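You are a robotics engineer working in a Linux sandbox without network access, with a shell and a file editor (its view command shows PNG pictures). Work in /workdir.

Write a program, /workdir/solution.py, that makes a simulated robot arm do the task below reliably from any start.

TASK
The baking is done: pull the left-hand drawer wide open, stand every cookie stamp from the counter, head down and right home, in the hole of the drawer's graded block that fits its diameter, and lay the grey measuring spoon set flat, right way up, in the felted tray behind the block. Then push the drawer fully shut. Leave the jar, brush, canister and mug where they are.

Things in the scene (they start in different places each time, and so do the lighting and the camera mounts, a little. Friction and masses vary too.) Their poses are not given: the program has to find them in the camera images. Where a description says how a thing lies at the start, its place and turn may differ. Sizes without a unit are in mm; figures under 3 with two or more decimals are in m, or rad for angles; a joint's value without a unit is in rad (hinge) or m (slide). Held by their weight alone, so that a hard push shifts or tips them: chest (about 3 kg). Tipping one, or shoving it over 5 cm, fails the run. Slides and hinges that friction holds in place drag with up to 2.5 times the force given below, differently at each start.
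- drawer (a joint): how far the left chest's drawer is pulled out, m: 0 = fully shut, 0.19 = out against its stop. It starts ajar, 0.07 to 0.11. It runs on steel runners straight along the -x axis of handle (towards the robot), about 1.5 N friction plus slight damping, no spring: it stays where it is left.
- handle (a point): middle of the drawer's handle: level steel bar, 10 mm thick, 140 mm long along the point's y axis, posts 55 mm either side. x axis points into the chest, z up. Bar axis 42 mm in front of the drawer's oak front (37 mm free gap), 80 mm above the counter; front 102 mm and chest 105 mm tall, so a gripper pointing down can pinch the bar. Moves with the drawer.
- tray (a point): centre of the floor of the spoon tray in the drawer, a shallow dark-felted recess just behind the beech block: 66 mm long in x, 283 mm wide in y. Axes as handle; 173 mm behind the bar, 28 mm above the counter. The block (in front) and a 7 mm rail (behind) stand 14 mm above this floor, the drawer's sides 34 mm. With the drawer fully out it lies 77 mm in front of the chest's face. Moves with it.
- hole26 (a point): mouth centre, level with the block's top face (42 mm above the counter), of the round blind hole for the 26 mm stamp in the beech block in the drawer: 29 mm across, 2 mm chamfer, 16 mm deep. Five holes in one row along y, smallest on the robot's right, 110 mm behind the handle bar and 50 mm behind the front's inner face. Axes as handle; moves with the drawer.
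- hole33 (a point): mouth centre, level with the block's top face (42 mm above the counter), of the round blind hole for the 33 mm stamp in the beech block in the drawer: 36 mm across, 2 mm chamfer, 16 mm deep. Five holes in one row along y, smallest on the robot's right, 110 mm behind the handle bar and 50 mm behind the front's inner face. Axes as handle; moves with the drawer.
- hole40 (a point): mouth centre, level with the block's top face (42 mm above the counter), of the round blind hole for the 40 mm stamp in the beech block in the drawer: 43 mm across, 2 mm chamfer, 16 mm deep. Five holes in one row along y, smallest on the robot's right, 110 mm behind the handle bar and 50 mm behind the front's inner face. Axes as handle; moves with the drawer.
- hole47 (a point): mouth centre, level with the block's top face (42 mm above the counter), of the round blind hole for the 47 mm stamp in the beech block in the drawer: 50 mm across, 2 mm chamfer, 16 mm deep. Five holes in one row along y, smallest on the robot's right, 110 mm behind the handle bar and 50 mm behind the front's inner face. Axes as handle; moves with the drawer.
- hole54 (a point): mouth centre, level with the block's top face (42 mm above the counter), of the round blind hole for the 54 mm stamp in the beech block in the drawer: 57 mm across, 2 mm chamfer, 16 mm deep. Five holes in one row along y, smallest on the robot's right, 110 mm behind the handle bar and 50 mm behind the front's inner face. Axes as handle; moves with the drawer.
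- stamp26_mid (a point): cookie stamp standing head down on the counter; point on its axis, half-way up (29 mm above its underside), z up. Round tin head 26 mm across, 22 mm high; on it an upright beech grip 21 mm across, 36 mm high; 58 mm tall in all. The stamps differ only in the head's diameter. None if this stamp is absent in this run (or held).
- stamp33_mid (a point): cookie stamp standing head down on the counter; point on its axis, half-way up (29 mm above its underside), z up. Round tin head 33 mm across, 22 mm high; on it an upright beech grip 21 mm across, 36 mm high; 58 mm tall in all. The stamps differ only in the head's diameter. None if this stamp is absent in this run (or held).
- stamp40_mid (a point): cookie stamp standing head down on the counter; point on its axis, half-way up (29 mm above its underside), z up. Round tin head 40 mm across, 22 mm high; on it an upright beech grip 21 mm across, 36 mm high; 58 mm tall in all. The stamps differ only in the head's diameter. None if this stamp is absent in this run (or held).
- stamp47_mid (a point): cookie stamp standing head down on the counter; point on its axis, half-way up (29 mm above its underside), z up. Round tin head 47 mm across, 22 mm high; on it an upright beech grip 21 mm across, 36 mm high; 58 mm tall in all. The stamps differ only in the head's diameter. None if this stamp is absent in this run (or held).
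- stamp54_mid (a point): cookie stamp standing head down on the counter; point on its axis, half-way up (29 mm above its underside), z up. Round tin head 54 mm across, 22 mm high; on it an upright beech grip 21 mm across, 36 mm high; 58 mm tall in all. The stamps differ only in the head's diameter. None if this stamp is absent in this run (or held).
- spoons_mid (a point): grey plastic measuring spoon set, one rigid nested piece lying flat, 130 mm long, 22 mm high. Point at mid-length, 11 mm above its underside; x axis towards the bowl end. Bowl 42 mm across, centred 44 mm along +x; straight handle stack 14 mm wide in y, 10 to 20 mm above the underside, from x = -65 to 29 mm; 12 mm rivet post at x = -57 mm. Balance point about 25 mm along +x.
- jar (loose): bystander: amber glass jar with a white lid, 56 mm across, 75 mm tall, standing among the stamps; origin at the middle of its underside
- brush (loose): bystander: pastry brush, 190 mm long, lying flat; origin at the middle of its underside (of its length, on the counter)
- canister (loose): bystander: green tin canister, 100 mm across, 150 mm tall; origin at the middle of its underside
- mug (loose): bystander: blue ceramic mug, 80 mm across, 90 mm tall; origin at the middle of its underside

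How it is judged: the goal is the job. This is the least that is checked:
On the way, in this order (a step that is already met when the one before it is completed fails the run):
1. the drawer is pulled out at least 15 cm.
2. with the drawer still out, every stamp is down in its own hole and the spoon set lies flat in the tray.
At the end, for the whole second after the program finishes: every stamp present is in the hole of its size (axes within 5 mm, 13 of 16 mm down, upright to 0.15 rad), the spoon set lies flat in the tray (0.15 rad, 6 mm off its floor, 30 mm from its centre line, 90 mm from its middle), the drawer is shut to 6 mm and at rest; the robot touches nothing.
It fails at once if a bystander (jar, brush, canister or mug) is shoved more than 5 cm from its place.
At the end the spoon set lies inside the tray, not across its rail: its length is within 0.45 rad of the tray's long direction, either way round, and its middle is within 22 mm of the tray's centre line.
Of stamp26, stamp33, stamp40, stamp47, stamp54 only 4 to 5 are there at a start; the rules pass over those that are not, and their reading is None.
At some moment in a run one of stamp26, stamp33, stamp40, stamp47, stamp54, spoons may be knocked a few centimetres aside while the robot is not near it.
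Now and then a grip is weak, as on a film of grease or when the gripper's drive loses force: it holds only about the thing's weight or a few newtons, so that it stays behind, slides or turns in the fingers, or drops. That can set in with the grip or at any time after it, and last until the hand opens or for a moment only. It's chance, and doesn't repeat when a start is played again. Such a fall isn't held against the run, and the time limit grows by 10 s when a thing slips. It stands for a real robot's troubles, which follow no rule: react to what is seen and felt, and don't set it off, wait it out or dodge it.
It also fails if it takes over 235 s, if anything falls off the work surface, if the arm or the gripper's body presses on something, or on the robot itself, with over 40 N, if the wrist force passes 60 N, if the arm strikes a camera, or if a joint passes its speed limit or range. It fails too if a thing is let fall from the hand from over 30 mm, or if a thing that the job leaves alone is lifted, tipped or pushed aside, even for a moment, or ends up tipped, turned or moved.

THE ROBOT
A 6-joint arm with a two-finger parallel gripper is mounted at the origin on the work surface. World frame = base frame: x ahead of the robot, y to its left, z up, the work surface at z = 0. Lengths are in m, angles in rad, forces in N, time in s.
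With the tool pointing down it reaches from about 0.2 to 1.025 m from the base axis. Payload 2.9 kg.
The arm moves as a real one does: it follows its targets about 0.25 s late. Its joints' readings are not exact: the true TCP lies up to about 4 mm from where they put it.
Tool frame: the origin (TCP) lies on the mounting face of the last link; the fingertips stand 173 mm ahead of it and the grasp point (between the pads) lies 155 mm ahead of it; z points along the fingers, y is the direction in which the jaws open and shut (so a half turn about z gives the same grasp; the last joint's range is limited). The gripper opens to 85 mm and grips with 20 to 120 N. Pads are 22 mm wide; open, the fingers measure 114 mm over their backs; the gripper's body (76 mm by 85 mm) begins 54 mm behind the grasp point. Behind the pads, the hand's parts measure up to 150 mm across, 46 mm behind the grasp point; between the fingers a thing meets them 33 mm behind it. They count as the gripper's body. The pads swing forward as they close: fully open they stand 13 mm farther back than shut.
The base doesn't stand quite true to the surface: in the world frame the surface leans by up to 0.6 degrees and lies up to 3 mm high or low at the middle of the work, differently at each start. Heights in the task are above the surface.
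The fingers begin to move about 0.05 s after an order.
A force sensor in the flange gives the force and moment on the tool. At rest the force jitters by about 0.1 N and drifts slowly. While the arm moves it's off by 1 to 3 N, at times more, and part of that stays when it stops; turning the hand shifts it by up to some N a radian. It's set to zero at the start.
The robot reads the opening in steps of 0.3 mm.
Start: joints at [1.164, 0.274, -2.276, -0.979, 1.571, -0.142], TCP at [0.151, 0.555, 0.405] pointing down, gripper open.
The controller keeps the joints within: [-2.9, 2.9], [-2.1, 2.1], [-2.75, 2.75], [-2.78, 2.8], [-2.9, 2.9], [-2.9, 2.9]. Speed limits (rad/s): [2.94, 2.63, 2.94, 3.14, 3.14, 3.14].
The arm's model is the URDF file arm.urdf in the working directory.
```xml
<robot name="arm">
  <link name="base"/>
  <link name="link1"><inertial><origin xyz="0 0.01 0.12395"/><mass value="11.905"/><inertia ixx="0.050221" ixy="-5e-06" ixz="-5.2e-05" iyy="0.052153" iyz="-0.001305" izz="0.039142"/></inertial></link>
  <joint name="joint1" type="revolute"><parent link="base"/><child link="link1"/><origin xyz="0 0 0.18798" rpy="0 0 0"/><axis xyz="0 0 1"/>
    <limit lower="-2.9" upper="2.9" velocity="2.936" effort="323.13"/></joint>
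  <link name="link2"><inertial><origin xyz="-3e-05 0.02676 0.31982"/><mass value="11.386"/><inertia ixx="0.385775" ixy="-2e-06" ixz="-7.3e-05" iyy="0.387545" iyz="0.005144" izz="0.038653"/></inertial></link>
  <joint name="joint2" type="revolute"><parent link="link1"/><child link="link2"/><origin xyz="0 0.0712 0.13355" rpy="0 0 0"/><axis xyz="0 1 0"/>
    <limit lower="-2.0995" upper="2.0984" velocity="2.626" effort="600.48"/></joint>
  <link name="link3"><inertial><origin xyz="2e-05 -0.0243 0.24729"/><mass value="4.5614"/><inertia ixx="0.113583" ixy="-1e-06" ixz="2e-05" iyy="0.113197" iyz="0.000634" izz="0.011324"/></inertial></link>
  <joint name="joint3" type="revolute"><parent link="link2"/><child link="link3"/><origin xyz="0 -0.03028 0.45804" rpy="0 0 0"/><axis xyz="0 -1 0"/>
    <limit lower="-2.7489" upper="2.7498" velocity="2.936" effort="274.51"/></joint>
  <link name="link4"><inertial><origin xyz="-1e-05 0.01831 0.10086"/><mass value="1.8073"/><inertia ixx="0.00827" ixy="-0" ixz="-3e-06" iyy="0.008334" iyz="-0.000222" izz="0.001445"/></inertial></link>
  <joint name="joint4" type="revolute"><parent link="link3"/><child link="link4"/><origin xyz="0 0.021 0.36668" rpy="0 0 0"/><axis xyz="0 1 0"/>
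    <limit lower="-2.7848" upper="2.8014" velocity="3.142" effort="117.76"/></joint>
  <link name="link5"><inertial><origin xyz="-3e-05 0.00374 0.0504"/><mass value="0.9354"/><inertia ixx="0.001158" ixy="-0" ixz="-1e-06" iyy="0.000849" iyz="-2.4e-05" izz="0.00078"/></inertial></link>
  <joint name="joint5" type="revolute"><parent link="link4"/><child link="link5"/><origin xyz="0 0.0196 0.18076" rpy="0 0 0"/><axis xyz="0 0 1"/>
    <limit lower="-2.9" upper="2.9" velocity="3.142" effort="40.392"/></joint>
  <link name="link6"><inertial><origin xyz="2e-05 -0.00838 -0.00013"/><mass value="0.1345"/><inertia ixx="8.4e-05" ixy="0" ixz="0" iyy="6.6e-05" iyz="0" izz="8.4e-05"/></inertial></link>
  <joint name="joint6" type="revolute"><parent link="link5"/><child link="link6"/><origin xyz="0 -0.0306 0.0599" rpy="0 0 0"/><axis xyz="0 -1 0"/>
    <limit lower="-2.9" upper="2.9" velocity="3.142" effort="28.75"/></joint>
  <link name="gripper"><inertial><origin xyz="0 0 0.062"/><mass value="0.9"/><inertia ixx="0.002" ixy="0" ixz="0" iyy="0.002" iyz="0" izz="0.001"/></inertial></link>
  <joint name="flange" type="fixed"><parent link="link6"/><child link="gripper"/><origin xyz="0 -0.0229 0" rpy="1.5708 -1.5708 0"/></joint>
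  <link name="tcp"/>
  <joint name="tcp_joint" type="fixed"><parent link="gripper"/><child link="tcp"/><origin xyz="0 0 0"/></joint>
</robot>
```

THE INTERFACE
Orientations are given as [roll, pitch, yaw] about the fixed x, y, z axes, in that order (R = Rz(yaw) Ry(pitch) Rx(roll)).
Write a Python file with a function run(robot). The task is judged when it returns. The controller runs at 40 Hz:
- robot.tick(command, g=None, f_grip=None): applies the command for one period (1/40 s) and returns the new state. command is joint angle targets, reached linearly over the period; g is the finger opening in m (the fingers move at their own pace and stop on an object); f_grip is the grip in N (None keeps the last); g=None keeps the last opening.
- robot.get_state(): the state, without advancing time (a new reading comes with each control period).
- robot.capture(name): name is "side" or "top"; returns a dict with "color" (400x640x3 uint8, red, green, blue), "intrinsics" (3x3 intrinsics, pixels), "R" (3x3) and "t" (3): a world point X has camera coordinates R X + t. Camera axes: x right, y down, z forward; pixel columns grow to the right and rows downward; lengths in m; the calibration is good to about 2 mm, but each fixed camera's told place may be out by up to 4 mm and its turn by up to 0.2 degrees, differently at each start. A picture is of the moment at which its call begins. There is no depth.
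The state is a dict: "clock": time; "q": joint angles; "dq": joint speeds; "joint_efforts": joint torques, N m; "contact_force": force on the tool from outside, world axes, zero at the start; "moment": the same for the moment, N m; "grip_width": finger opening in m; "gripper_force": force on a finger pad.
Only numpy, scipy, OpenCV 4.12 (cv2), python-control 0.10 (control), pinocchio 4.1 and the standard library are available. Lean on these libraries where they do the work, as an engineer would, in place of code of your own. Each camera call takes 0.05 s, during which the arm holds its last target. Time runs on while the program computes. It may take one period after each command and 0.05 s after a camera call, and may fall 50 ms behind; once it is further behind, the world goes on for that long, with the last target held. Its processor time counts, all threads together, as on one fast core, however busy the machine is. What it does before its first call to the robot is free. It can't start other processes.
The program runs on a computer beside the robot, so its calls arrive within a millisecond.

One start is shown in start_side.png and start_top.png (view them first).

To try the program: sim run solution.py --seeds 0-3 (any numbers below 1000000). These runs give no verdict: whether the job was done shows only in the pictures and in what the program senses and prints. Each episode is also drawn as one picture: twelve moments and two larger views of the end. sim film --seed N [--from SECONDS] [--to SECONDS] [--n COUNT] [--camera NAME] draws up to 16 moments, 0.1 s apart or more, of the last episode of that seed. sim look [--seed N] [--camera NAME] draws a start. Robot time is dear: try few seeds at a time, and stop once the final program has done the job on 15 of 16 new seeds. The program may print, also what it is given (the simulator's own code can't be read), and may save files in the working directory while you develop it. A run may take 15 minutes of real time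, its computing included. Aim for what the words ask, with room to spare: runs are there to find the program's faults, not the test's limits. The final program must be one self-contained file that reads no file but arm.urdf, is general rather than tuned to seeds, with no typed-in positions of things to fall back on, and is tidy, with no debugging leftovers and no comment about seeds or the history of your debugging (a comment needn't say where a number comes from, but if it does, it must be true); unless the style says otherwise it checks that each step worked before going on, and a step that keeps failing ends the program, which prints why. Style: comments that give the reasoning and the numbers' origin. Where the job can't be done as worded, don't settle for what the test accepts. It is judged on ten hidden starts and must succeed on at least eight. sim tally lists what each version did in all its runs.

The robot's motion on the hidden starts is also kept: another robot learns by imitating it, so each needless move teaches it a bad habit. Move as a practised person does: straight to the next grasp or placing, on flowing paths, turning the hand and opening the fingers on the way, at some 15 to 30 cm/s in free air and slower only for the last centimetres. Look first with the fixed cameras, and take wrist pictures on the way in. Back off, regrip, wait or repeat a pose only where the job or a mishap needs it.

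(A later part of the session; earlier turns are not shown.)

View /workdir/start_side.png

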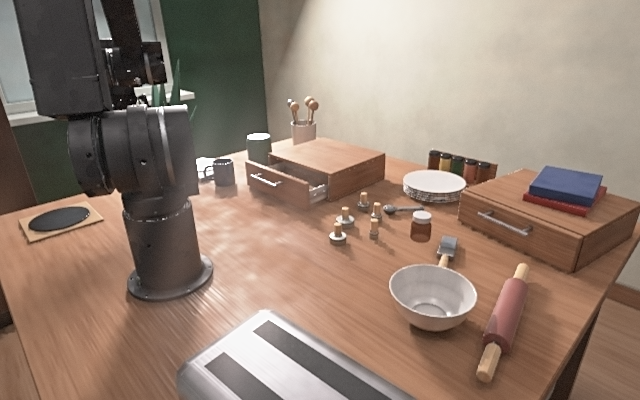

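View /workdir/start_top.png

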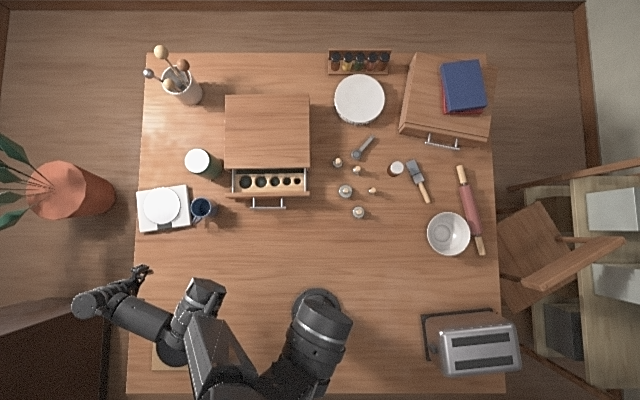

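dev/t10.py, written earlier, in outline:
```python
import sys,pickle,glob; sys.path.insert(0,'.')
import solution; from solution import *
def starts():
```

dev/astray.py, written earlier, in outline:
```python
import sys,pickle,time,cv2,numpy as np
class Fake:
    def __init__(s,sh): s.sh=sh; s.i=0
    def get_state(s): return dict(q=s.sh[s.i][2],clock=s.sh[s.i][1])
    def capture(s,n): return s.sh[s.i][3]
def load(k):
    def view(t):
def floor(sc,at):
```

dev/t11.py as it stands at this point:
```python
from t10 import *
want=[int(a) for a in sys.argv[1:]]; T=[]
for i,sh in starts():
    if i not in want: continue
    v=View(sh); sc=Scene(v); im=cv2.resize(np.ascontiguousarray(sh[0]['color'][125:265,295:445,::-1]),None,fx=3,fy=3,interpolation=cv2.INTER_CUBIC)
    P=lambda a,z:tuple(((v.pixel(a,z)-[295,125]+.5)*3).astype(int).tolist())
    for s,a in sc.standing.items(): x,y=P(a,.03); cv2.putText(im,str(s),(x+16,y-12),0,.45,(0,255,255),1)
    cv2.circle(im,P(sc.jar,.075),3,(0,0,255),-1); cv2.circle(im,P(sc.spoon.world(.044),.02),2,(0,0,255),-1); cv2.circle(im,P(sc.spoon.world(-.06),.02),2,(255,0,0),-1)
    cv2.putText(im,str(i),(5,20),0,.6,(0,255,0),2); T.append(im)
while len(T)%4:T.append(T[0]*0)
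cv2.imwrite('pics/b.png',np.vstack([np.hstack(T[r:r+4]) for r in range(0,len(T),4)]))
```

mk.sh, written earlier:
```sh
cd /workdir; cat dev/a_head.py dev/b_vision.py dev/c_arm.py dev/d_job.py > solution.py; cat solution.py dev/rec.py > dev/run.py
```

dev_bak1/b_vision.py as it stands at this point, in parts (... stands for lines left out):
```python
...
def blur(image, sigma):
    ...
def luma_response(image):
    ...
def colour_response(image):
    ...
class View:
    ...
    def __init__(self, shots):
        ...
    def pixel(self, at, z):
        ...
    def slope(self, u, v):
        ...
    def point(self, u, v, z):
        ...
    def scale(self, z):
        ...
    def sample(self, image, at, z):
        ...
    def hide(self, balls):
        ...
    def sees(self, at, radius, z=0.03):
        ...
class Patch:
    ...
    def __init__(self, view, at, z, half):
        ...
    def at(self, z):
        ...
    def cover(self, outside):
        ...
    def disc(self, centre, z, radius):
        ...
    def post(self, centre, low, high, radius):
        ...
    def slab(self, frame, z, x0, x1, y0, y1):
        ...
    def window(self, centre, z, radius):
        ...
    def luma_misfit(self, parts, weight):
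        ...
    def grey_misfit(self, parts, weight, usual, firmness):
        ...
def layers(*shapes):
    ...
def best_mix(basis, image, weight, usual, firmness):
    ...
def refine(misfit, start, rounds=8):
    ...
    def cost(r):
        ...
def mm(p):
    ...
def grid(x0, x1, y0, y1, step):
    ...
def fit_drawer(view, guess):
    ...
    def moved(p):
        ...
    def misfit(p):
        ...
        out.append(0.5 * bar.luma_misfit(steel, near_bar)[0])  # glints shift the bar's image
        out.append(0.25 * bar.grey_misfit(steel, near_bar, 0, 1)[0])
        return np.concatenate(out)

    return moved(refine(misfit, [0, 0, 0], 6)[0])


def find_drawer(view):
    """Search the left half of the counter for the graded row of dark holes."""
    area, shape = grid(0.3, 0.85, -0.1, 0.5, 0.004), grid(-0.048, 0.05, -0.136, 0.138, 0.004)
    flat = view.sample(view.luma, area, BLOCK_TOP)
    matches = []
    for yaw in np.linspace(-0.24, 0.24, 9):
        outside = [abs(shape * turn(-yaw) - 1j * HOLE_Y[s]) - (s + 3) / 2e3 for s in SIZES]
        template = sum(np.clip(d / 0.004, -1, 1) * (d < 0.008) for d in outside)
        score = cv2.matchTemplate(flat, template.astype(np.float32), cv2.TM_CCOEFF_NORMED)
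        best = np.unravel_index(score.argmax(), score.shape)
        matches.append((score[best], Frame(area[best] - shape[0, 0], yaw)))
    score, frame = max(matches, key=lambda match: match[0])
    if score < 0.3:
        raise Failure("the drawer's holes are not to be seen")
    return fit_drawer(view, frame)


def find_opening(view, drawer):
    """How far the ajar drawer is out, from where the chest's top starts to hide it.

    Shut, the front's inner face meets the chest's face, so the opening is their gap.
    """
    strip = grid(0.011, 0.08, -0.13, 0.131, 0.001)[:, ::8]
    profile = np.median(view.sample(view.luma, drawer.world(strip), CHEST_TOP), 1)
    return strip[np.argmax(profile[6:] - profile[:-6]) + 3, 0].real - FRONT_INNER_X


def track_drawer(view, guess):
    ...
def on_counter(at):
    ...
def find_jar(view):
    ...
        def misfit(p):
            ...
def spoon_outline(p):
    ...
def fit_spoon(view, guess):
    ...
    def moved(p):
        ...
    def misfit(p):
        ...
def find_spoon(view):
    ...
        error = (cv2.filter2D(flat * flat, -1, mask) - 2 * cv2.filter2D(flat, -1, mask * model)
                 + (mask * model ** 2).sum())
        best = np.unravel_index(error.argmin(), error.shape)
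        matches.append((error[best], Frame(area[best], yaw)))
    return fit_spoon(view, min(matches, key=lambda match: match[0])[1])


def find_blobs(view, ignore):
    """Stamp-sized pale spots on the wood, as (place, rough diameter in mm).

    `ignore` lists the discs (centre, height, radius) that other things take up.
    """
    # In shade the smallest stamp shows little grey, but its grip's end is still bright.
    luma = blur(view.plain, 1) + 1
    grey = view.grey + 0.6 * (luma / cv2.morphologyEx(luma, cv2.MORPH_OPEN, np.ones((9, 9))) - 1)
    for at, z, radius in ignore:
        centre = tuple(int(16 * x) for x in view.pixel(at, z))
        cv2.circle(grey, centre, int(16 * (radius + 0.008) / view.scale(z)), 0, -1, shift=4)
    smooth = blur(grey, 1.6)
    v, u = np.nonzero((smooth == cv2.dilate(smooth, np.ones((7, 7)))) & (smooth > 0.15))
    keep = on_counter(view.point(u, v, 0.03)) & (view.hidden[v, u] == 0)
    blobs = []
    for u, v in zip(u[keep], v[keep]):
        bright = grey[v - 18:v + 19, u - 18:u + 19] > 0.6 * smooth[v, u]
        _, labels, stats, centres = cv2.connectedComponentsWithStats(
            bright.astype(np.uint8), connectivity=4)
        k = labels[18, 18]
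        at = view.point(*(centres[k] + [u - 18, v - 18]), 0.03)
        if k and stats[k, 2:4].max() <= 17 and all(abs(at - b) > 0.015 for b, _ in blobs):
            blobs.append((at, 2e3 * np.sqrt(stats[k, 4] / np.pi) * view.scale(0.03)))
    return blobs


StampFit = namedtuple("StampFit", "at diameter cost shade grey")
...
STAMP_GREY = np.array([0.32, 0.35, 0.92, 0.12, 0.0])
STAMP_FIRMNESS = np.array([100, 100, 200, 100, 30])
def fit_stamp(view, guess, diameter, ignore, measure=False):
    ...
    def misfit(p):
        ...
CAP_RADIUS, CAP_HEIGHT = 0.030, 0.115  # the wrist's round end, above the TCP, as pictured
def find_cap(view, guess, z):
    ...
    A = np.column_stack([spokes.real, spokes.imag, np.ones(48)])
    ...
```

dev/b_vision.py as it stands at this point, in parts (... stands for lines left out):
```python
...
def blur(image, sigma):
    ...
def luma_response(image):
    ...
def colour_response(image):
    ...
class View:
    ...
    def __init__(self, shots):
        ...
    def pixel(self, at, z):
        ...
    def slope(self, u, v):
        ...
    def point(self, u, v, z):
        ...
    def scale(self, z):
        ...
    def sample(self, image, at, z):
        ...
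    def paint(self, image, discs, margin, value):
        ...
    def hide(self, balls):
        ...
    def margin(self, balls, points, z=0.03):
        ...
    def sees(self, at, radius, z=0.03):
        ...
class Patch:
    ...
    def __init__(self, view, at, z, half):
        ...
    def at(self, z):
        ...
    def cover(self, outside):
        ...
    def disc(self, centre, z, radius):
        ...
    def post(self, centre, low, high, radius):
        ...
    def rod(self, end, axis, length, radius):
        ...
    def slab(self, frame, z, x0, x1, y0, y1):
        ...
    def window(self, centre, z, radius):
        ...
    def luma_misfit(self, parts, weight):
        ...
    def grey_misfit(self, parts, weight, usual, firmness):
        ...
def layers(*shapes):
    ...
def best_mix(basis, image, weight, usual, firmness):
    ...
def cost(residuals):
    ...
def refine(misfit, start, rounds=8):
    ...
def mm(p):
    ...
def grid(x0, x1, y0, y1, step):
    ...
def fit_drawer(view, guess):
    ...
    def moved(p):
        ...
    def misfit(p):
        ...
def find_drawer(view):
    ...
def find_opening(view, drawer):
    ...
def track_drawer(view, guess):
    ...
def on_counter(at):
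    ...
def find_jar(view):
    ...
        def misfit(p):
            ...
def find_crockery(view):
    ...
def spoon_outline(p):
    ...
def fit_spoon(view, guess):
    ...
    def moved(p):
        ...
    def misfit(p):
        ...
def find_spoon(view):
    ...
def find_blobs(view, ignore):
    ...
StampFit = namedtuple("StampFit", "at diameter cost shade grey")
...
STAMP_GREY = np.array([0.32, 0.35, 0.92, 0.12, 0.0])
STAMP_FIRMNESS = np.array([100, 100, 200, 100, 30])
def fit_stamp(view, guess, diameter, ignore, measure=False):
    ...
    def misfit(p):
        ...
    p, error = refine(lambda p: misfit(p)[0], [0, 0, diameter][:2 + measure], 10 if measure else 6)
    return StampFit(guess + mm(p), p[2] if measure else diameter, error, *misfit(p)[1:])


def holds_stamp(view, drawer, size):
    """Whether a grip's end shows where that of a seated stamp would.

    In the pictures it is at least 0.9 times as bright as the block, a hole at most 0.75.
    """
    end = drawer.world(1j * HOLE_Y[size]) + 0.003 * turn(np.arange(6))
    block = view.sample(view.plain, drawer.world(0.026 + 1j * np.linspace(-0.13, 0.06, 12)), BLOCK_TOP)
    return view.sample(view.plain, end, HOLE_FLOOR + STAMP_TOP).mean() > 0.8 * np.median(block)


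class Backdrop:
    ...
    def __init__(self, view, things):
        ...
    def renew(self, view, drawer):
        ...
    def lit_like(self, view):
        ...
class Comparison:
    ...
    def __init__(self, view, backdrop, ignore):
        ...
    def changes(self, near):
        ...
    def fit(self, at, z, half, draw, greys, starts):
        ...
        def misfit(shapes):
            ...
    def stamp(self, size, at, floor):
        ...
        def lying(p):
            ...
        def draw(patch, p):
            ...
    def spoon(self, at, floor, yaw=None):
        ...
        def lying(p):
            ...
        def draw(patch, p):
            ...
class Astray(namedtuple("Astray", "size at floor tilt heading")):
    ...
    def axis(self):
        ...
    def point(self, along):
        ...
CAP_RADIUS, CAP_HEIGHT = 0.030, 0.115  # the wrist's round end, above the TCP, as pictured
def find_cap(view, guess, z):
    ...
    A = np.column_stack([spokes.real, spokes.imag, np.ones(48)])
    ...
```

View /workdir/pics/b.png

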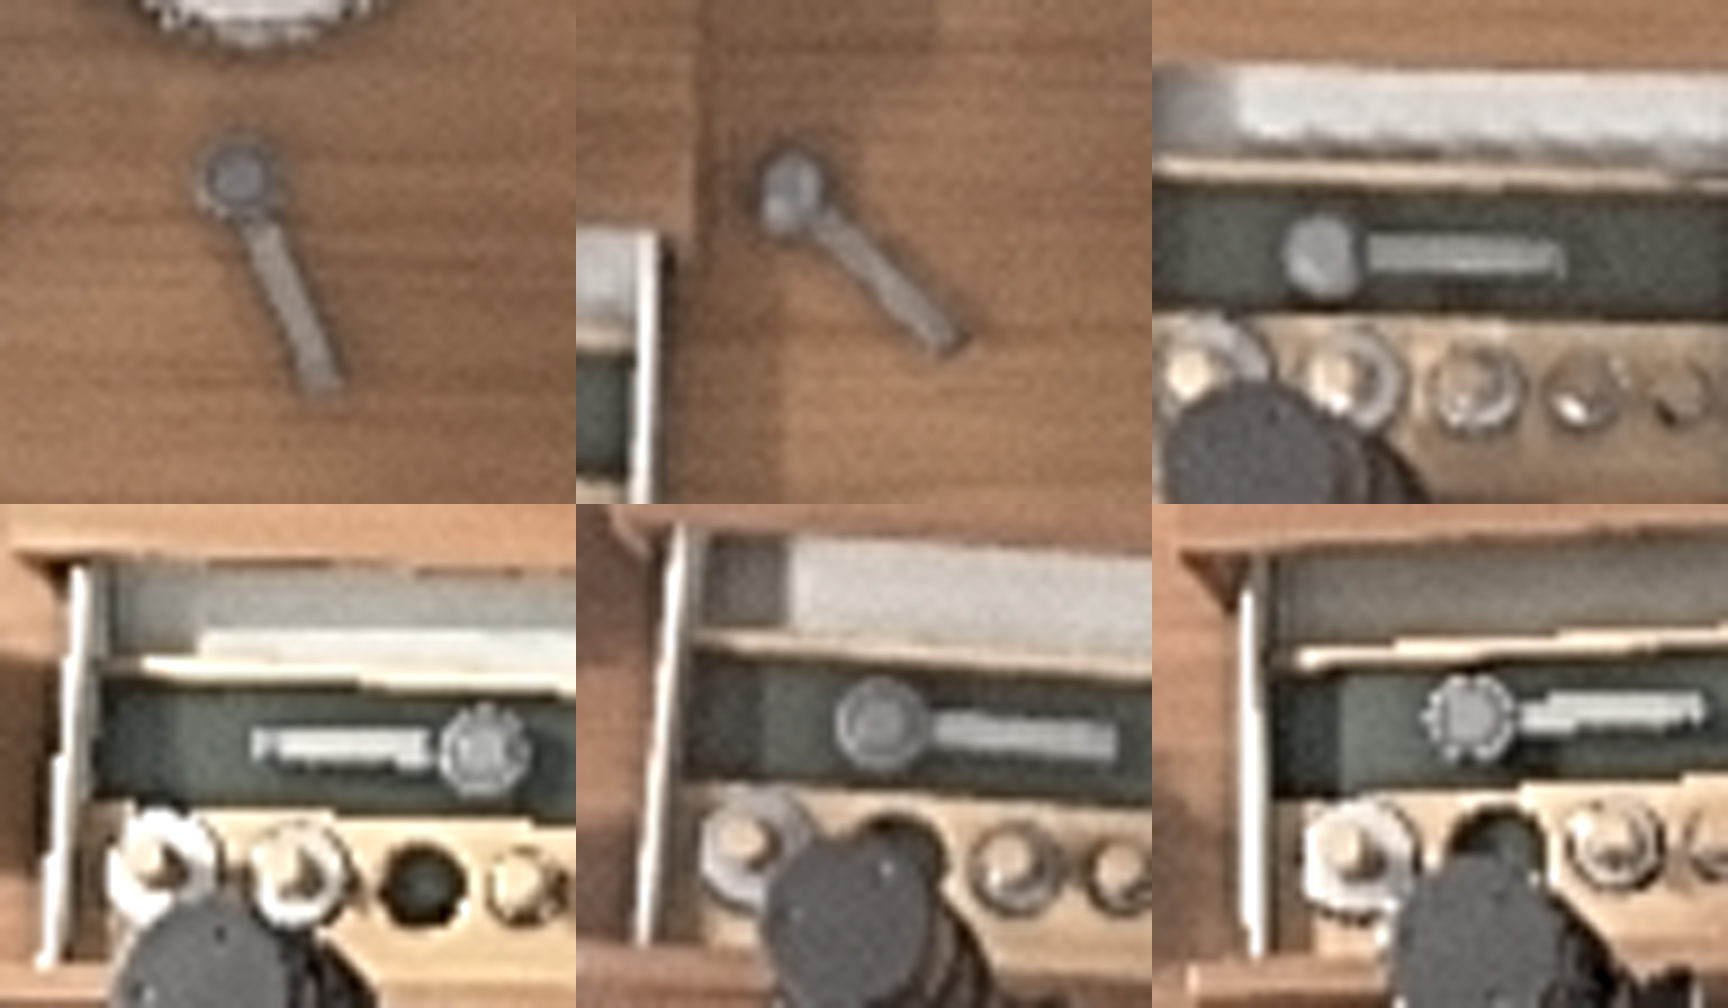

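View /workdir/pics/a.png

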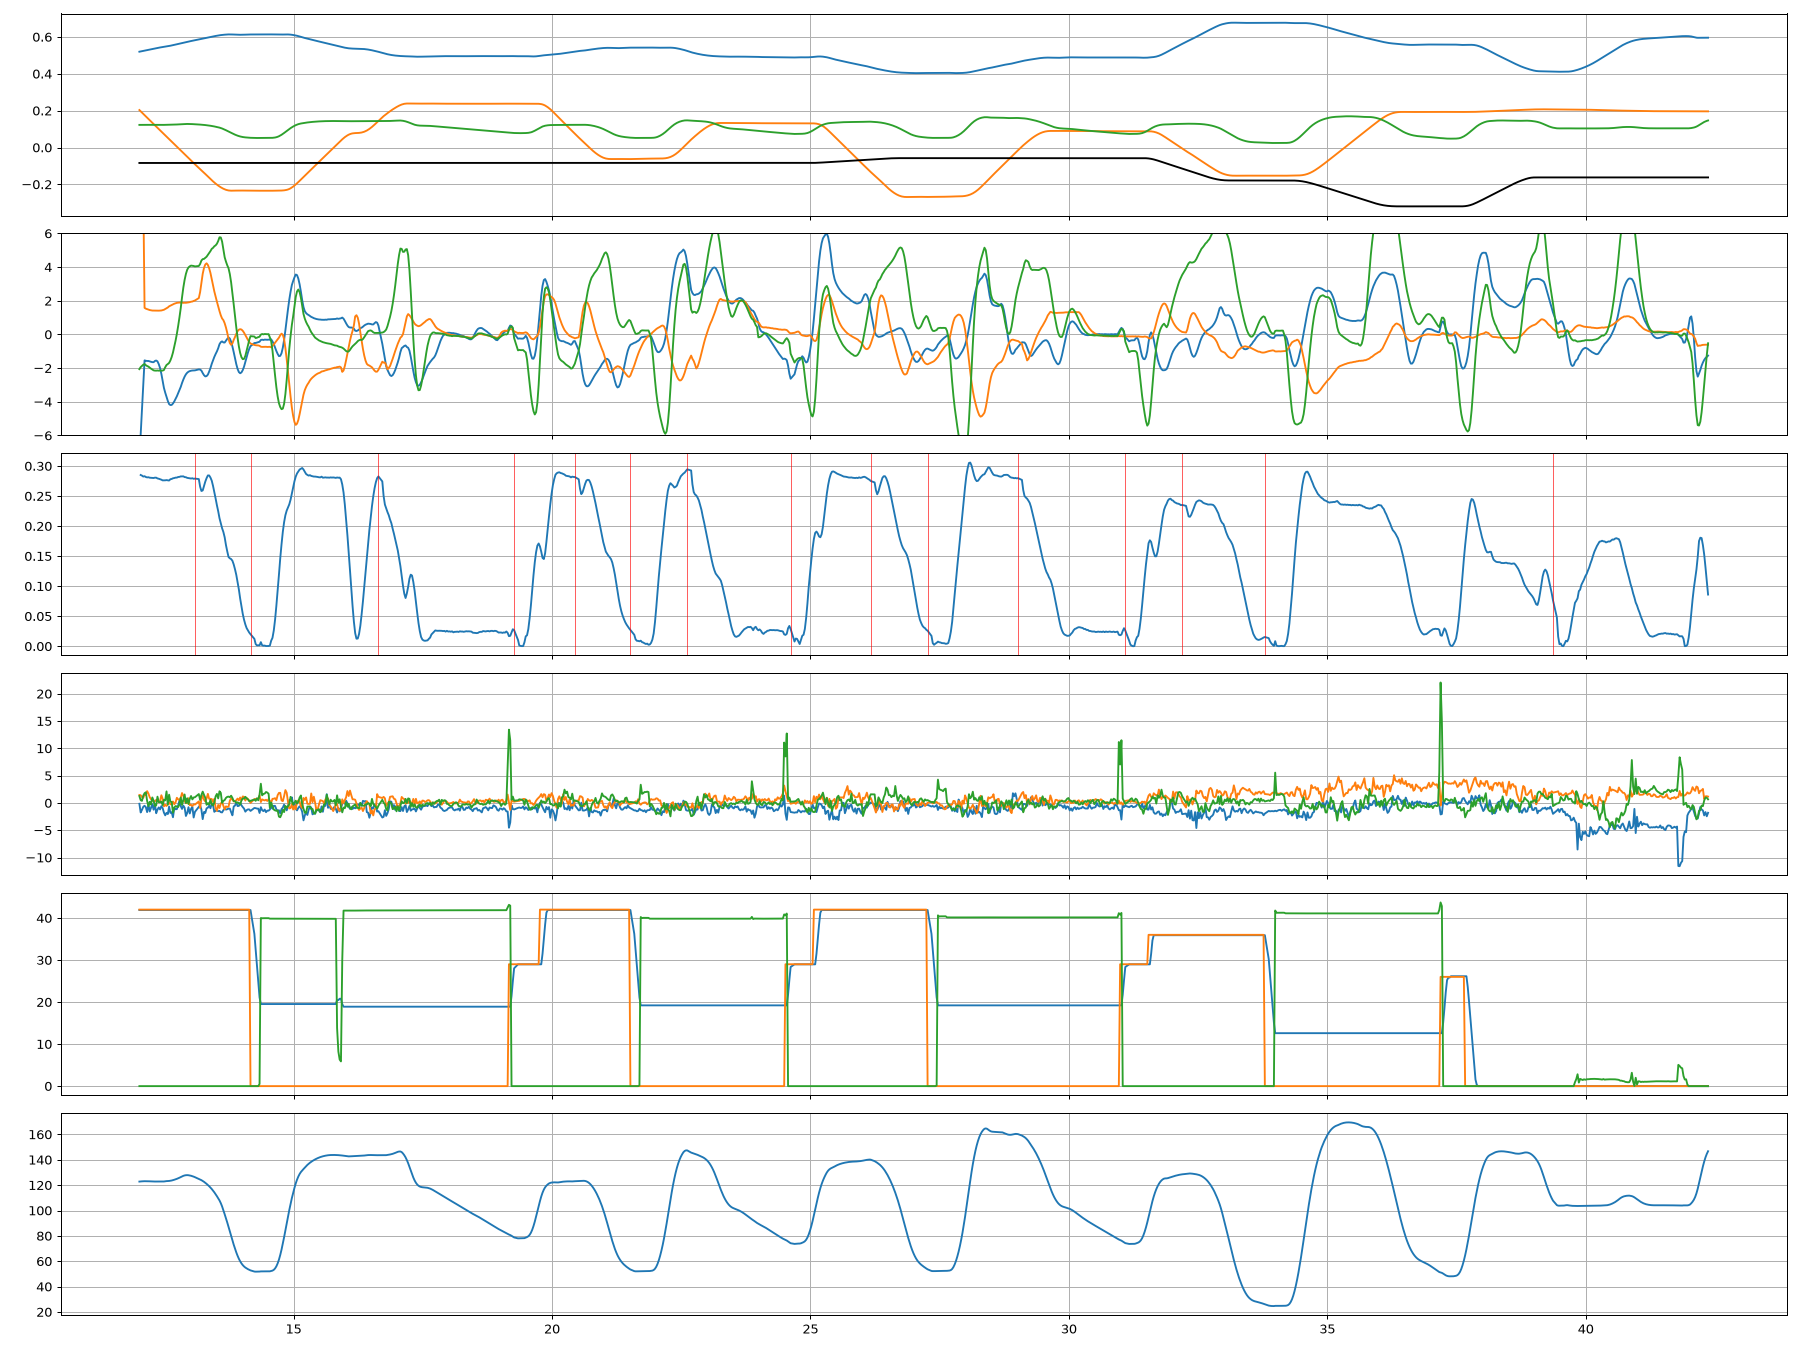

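```bash
cd /workdir && cat > dev/t14.py <<'EOF'
from t10 import *
from astray import load
def prof(v,sp,z=.02):
    r=np.array([.004,.009,.0125,.015,.018,.020,.022]); a=turn(np.linspace(-2.2,2.2,24))
    p=v.sample(v.luma,sp.world(.044+r[:,None]*a),z).mean(1); return p/p[:2].mean()
A=[]
for i,sh in starts():
    v=View(sh[:2]); A.append(prof(v,find_spoon(v)))
A=np.array(A); np.set_printoptions(precision=2,suppress=True,linewidth=150); print(A.min(0),A.mean(0),A.max(0))
f=lambda p:(p[...,4]-p[...,2]); print(np.sort(f(A))[:6],np.sort(A[:,2])[-6:])
J,view=load(984838)
for t in (100.3,101.5): v=view(t); p=prof(v,fit_spoon(v,Frame(.585-.033j,.82))); print(p,f(p))
print('pulls')
class R:
    def get_state(s): return dict(q=np.array([1.164,0.274,-2.276,-0.979,1.571,-0.142]),clock=0)
for i,sh in starts():
    sc=Scene(View(sh)); d=sc.drawer; axis=turn(d.yaw)
    ob=lambda side,pull,lean: make_pose(d.world(complex(BAR_X-pull,side))+.007*lean*axis,BAR_Z+TIP_DEPTH-.011,d.yaw,lean*axis)
    grips=[(0,l) for l in np.arange(0,.13,.03)]+[(.03,l) for l in np.arange(.12,.225,.025)]
    side,pull,lean=next((s,p,l) for p in np.arange(STROKE-.004-sc.drawn,.01,-.005) for s,l in grips if reachable(ob(s,p,l)))
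    J=Job.__new__(Job); J.scene=sc; J.to_arm=HandEye(); J.arm=Arm(R()); J.arm.pose=ob(side,pull,lean); out=pull+sc.drawn; sc.drawer=Frame(d.world(-pull),d.yaw); S=[]
    for s in sorted(sc.standing)[::-1]:
        g=J.plan_grasp(s); 
        c1=clearance(make_pose(sc.standing[s],.052,g.yaw,g.tilt*pads(g.yaw)),hand_balls(g.opening),sc.obstacles(s))[0]
        c2=clearance(make_pose(sc.hole(s),.078,g.hole_yaw,g.tilt*pads(g.hole_yaw)),hand_balls(.029),sc.obstacles(s))[0]
        S.append((c1*1e3,c2*1e3,g.tilt)); J.arm.pose[3]=g.hole_yaw; sc.standing.pop(s); sc.seated.add(s)
    S=np.array(S); c3=clearance(make_pose(sc.spoon.world(.006),.026,sc.spoon.yaw+np.pi/2),hand_balls(.036),sc.obstacles(SPOON))[0]*1e3
    c4=clearance(make_pose(sc.drawer.world(TRAY_X),.054,d.yaw),hand_balls(.026),sc.obstacles(SPOON))[0]*1e3
    if out<.18 or S[:,:2].min()<6 or c3<8 or abs(S[:,2]).max()>.15: print(i,'out %.3f lean %.2f'%(out,lean),S[:,:2].min(0),abs(S[:,2]).max(),'%.1f %.1f'%(c3,c4))
EOF
OMP_NUM_THREADS=1 python3 dev/t14.py; sed -i 's/^for k,tmax in .*/for k,tmax in ((1655,60),(738567,60),(62249,60),(699132,60),(984838,120),(485261,48.5),(851361,47)):/' dev/t8.py; cat >> dev/t8.py <<'EOF'
r=S[:,3]/S[:,6]; print(np.c_[S,r][np.argsort(r)[:40]][:,[0,1,2,3,6,7]])
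EOF
OMP_NUM_THREADS=1 python3 dev/t8.py | tail -42
```

```text
[1.01 0.95 0.81 0.74 0.75 0.74 0.64] [1.03 0.97 0.86 0.83 0.86 0.86 0.83] [1.05 0.99 0.91 0.88 0.95 0.95 0.96]
[-0.07 -0.06 -0.06 -0.05 -0.05 -0.05] [0.89 0.89 0.9  0.9  0.9  0.91]
  0.0 s  stamps [26, 33, 40, 47, 54], measured [26.1 34.  39.5 47.3 54.6]
[0.98 1.02 0.95 0.84 0.7  0.65 0.64] -0.24834144
[0.98 1.02 0.95 0.85 0.73 0.68 0.65] -0.21923113
pulls
9 out 0.186 lean 0.03 [16.82  5.83] 0.0 28.6 3.5
117 out 0.161 lean 0.22 [13.48  6.43] 0.2 69.7 -13.9
121 out 0.186 lean 0.03 [16.34  8.59] 0.2 55.1 3.5
123 out 0.186 lean 0.00 [59.04  7.4 ] 0.12 2.6 3.5
125 out 0.186 lean 0.00 [12.33  5.83] 0.0 7.7 3.5
134 out 0.186 lean 0.19 [19.58  5.83] 0.0 43.9 3.5
140 out 0.176 lean 0.22 [12.37 10.66] 0.0 61.9 -2.8
144 out 0.186 lean 0.00 [21.42  6.43] 0.3 -7.4 3.5
146 out 0.186 lean 0.12 [37.55  6.43] 0.0 4.6 3.5
153 out 0.186 lean 0.09 [17.43  6.43] 0.2 111.9 3.5
155 out 0.186 lean 0.09 [42.52  6.43] 0.2 173.7 3.5
 [485261.       13.23     47.        0.13    626.83      1.58      0.12      0.96      0.02]
 [485261.       28.83     26.        0.26    438.        1.51      0.15      0.91     -0.03]]
[[  1655.       18.95     47.       53.86    200.95      0.27]
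 [  1655.       17.95     47.       54.51    197.28      0.28]
 [  1655.       17.95     47.       54.99    197.12      0.28]
 [  1655.       20.18     47.       57.78    201.35      0.29]
 [984838.       37.88     40.       63.78    197.71      0.32]
 [984838.       37.88     40.       63.66    197.26      0.32]
 [984838.       66.72     33.       60.6     175.54      0.35]
 [984838.       49.35     40.       66.53    189.85      0.35]
 [984838.       29.27     47.       68.51    194.89      0.35]
 [984838.       49.35     40.       66.69    189.36      0.35]
 [984838.       39.02     40.       64.01    181.49      0.35]
 [984838.       29.27     47.       68.88    195.05      0.35]
 [984838.       91.41     26.       55.69    157.06      0.35]
 [984838.       22.11     47.       69.28    193.9       0.36]
 [984838.       65.75     33.       62.05    173.53      0.36]
 [984838.       65.75     33.       62.96    174.13      0.36]
 [984838.       52.1      40.       67.85    184.75      0.37]
 [984838.       22.11     47.       70.94    192.69      0.37]
 [984838.       53.98     40.       66.52    179.94      0.37]
 [984838.       52.1      40.       68.62    184.53      0.37]
 [984838.       77.67     26.       62.2     164.07      0.38]
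 [984838.       39.02     47.       68.92    181.49      0.38]
 [984838.       77.67     26.       64.04    165.07      0.39]
 [984838.       55.1      40.       64.64    164.32      0.39]
 [984838.       88.15     26.       64.77    159.41      0.41]
 [984838.       44.77     40.       64.97    156.85      0.41]
 [984838.       88.15     26.       66.41    160.16      0.41]
 [984838.       56.65     40.       63.88    133.14      0.48]
 [984838.       40.1      47.       67.44     84.2       0.8 ]
 [984838.      108.23     33.      124.15    152.55      0.81]
 [984838.       52.1      47.      154.18    184.75      0.83]
 [984838.       52.1      47.      154.43    184.53      0.84]
 [738567.       26.61     33.      173.26    200.96      0.86]
 [984838.      108.23     26.      131.99    152.55      0.87]
 [738567.       28.33     33.      174.84    198.2       0.88]
 [738567.       25.38     33.      179.68    202.98      0.89]
 [738567.       32.41     33.      175.03    196.58      0.89]
 [738567.       38.96     33.      186.47    204.04      0.91]
 [738567.       32.41     26.      185.08    196.58      0.94]
 [ 62249.       30.13     33.      155.84    164.94      0.94]]
```

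```bash
cd /workdir && cat > dev/t15.py <<'EOF'
from t10 import *
np.set_printoptions(precision=1,suppress=True,linewidth=150)
for i,sh in starts():
    if i not in (123,125,144,146): continue
    sc=Scene(View(sh)); sc.drawer=Frame(sc.shut.world(-.186),sc.shut.yaw); sc.standing={}; O=sc.obstacles(SPOON)
    for op in (.036,.028):
        print(i,op,np.array([clearance(make_pose(sc.spoon.world(x),.026,sc.spoon.yaw+np.pi/2),hand_balls(op),O)[0]*1e3 for x in (.006,-.015,-.035)]),np.argmin([clearance(make_pose(sc.spoon.world(.006),.026,sc.spoon.yaw+np.pi/2),hand_balls(op),[o])[0] for o in O]))
EOF
OMP_NUM_THREADS=1 python3 dev/t15.py;  OMP_NUM_THREADS=1 python3 dev/t11.py 123 125 144 146
```

View /workdir/pics/b.png

```text
123 0.036 [2.6 0.5 1.6] 9
123 0.028 [3.7 1.6 2.8] 9
125 0.036 [7.7 4.8 9.3] 6
125 0.028 [ 8.8  5.9 10.4] 6
144 0.036 [-7.4  6.3 23.2] 6
144 0.028 [-6.7  6.9 23.7] 6
146 0.036 [ 4.6  2.2 -0.2] 0
146 0.028 [5.8 3.3 1. ] 0
```

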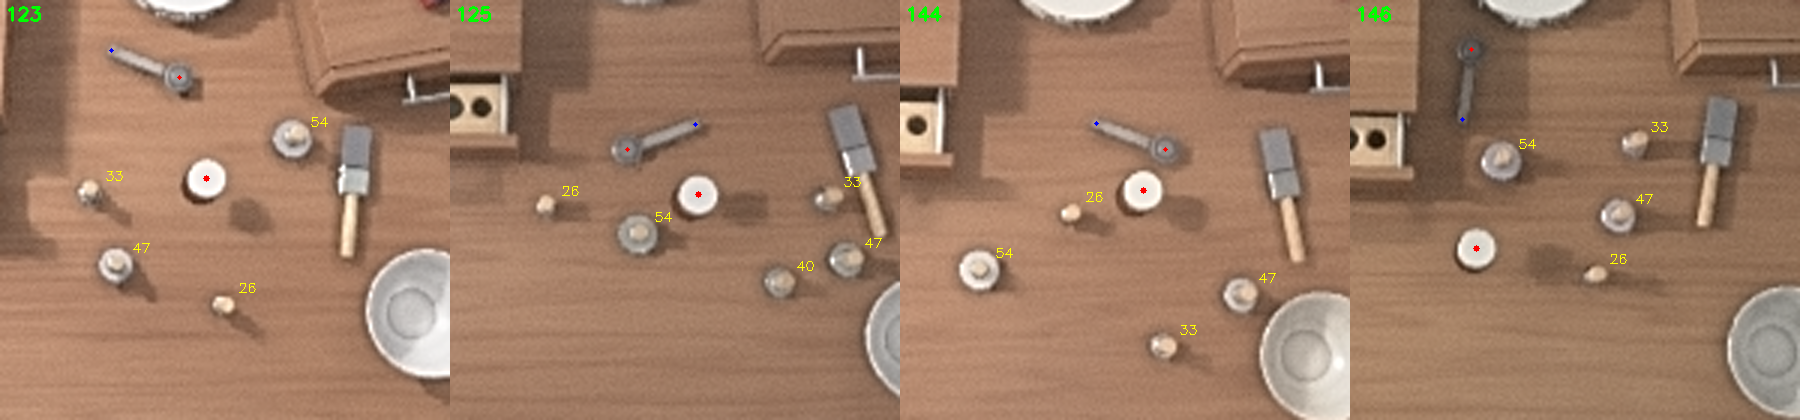

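```bash
cd /workdir && python3 - <<'EOF'
p='dev/b_vision.py'; s=open(p).read()
a=s.index("def find_drawer"); b=s.index("def find_opening")
s=s[:a]+'''def match(flat, area, shape, template, yaws):
    """Best (correlation, frame) of a turned template within a map sampled over `area`."""
    matches = []
    for yaw in yaws:
        turned = template(shape * turn(-yaw)).astype(np.float32)
        score = cv2.matchTemplate(flat, turned, cv2.TM_CCOEFF_NORMED)
        best = np.unravel_index(score.argmax(), score.shape)
        matches.append((score[best], Frame(area[best] - shape[0, 0], yaw)))
    return max(matches, key=lambda m: m[0])


def find_drawer(view):
    """Search the left half of the counter for the graded row of dark holes."""
    def holes(p):
        outside = [abs(p - 1j * HOLE_Y[size]) - (size + 3) / 2e3 for size in SIZES]
        return sum(np.clip(d / 0.004, -1, 1) * (d < 0.008) for d in outside)

    area, shape = grid(0.3, 0.85, -0.1, 0.5, 0.004), grid(-0.048, 0.05, -0.136, 0.138, 0.004)
    score, frame = match(view.sample(view.luma, area, BLOCK_TOP), area, shape, holes,
                         np.linspace(-0.24, 0.24, 9))
    if score < 0.3:
        raise Failure("the drawer's holes are not to be seen")
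    return fit_drawer(view, frame)


def find_other_chest(view):
    """The frame of the right-hand chest's handle: a thin grey bar on two posts."""
    def handle(p):
        bar = np.hypot(p.real, np.maximum(abs(p.imag) - 0.07, 0))
        posts = np.hypot(np.maximum(abs(p.real - 0.02) - 0.02, 0), abs(p.imag) - 0.055)
        return np.exp(-(np.minimum(bar, posts) / 0.008) ** 2)

    area, shape = grid(0.58, 0.92, -0.72, -0.34, 0.004), grid(-0.04, 0.062, -0.088, 0.09, 0.004)
    thin = cv2.morphologyEx(view.sample(view.grey, area, BAR_Z), cv2.MORPH_TOPHAT, np.ones((7, 7)))
    return match(thin, area, shape, handle, np.linspace(-0.36, 0.36, 13))[1]


'''+s[b:]
s=s.replace('''def find_blobs''','''def is_upside_down(view, spoon):
    """Whether the spoon set on the counter shows its bowl's back in place of its rim.

    From 12.5 to 18 mm out, the bowl was seen to darken by at most 0.07 of its middle's
    brightness when the right way up, and by over 0.2 in the one case that it was not.
    """
    rings = 0.044 + np.outer([0.0065, 0.0125, 0.018], turn(np.linspace(-2.2, 2.2, 24)))
    middle, inner, outer = view.sample(view.luma, spoon.world(rings), 0.02).mean(1)
    return inner - outer > 0.15 * middle


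def find_blobs''',1)
s=s.replace('''    In the pictures it is at least 0.9 times as bright as the block, a hole at most 0.75.''','''    In the pictures it is at least 0.8 times as bright as the block, a hole about 0.4 times.''').replace("> 0.8 * np.median(block)","> 0.62 * np.median(block)")
open(p,'w').write(s)
EOF
sh dev/mk.sh; cat > dev/t16.py <<'EOF'
from t10 import *
T=[]
for i,sh in starts():
    v=View(sh); f=find_other_chest(v); im=cv2.resize(np.ascontiguousarray(sh[0]['color'][90:180,385:495,::-1]),None,fx=1.5,fy=1.5)
    c=v.pixel(f.world(np.array([.2+.165j,.042+.165j,.042-.165j])),.102); cv2.polylines(im,[((c-[385,90]+.5)*1.5).astype(int)],False,(0,255,0))
    T.append(im)
cv2.imwrite('pics/b.png',np.vstack([np.hstack(T[r:r+12]) for r in range(0,len(T),12)]))
EOF
OMP_NUM_THREADS=1 python3 dev/t16.py
```

View /workdir/pics/b.png

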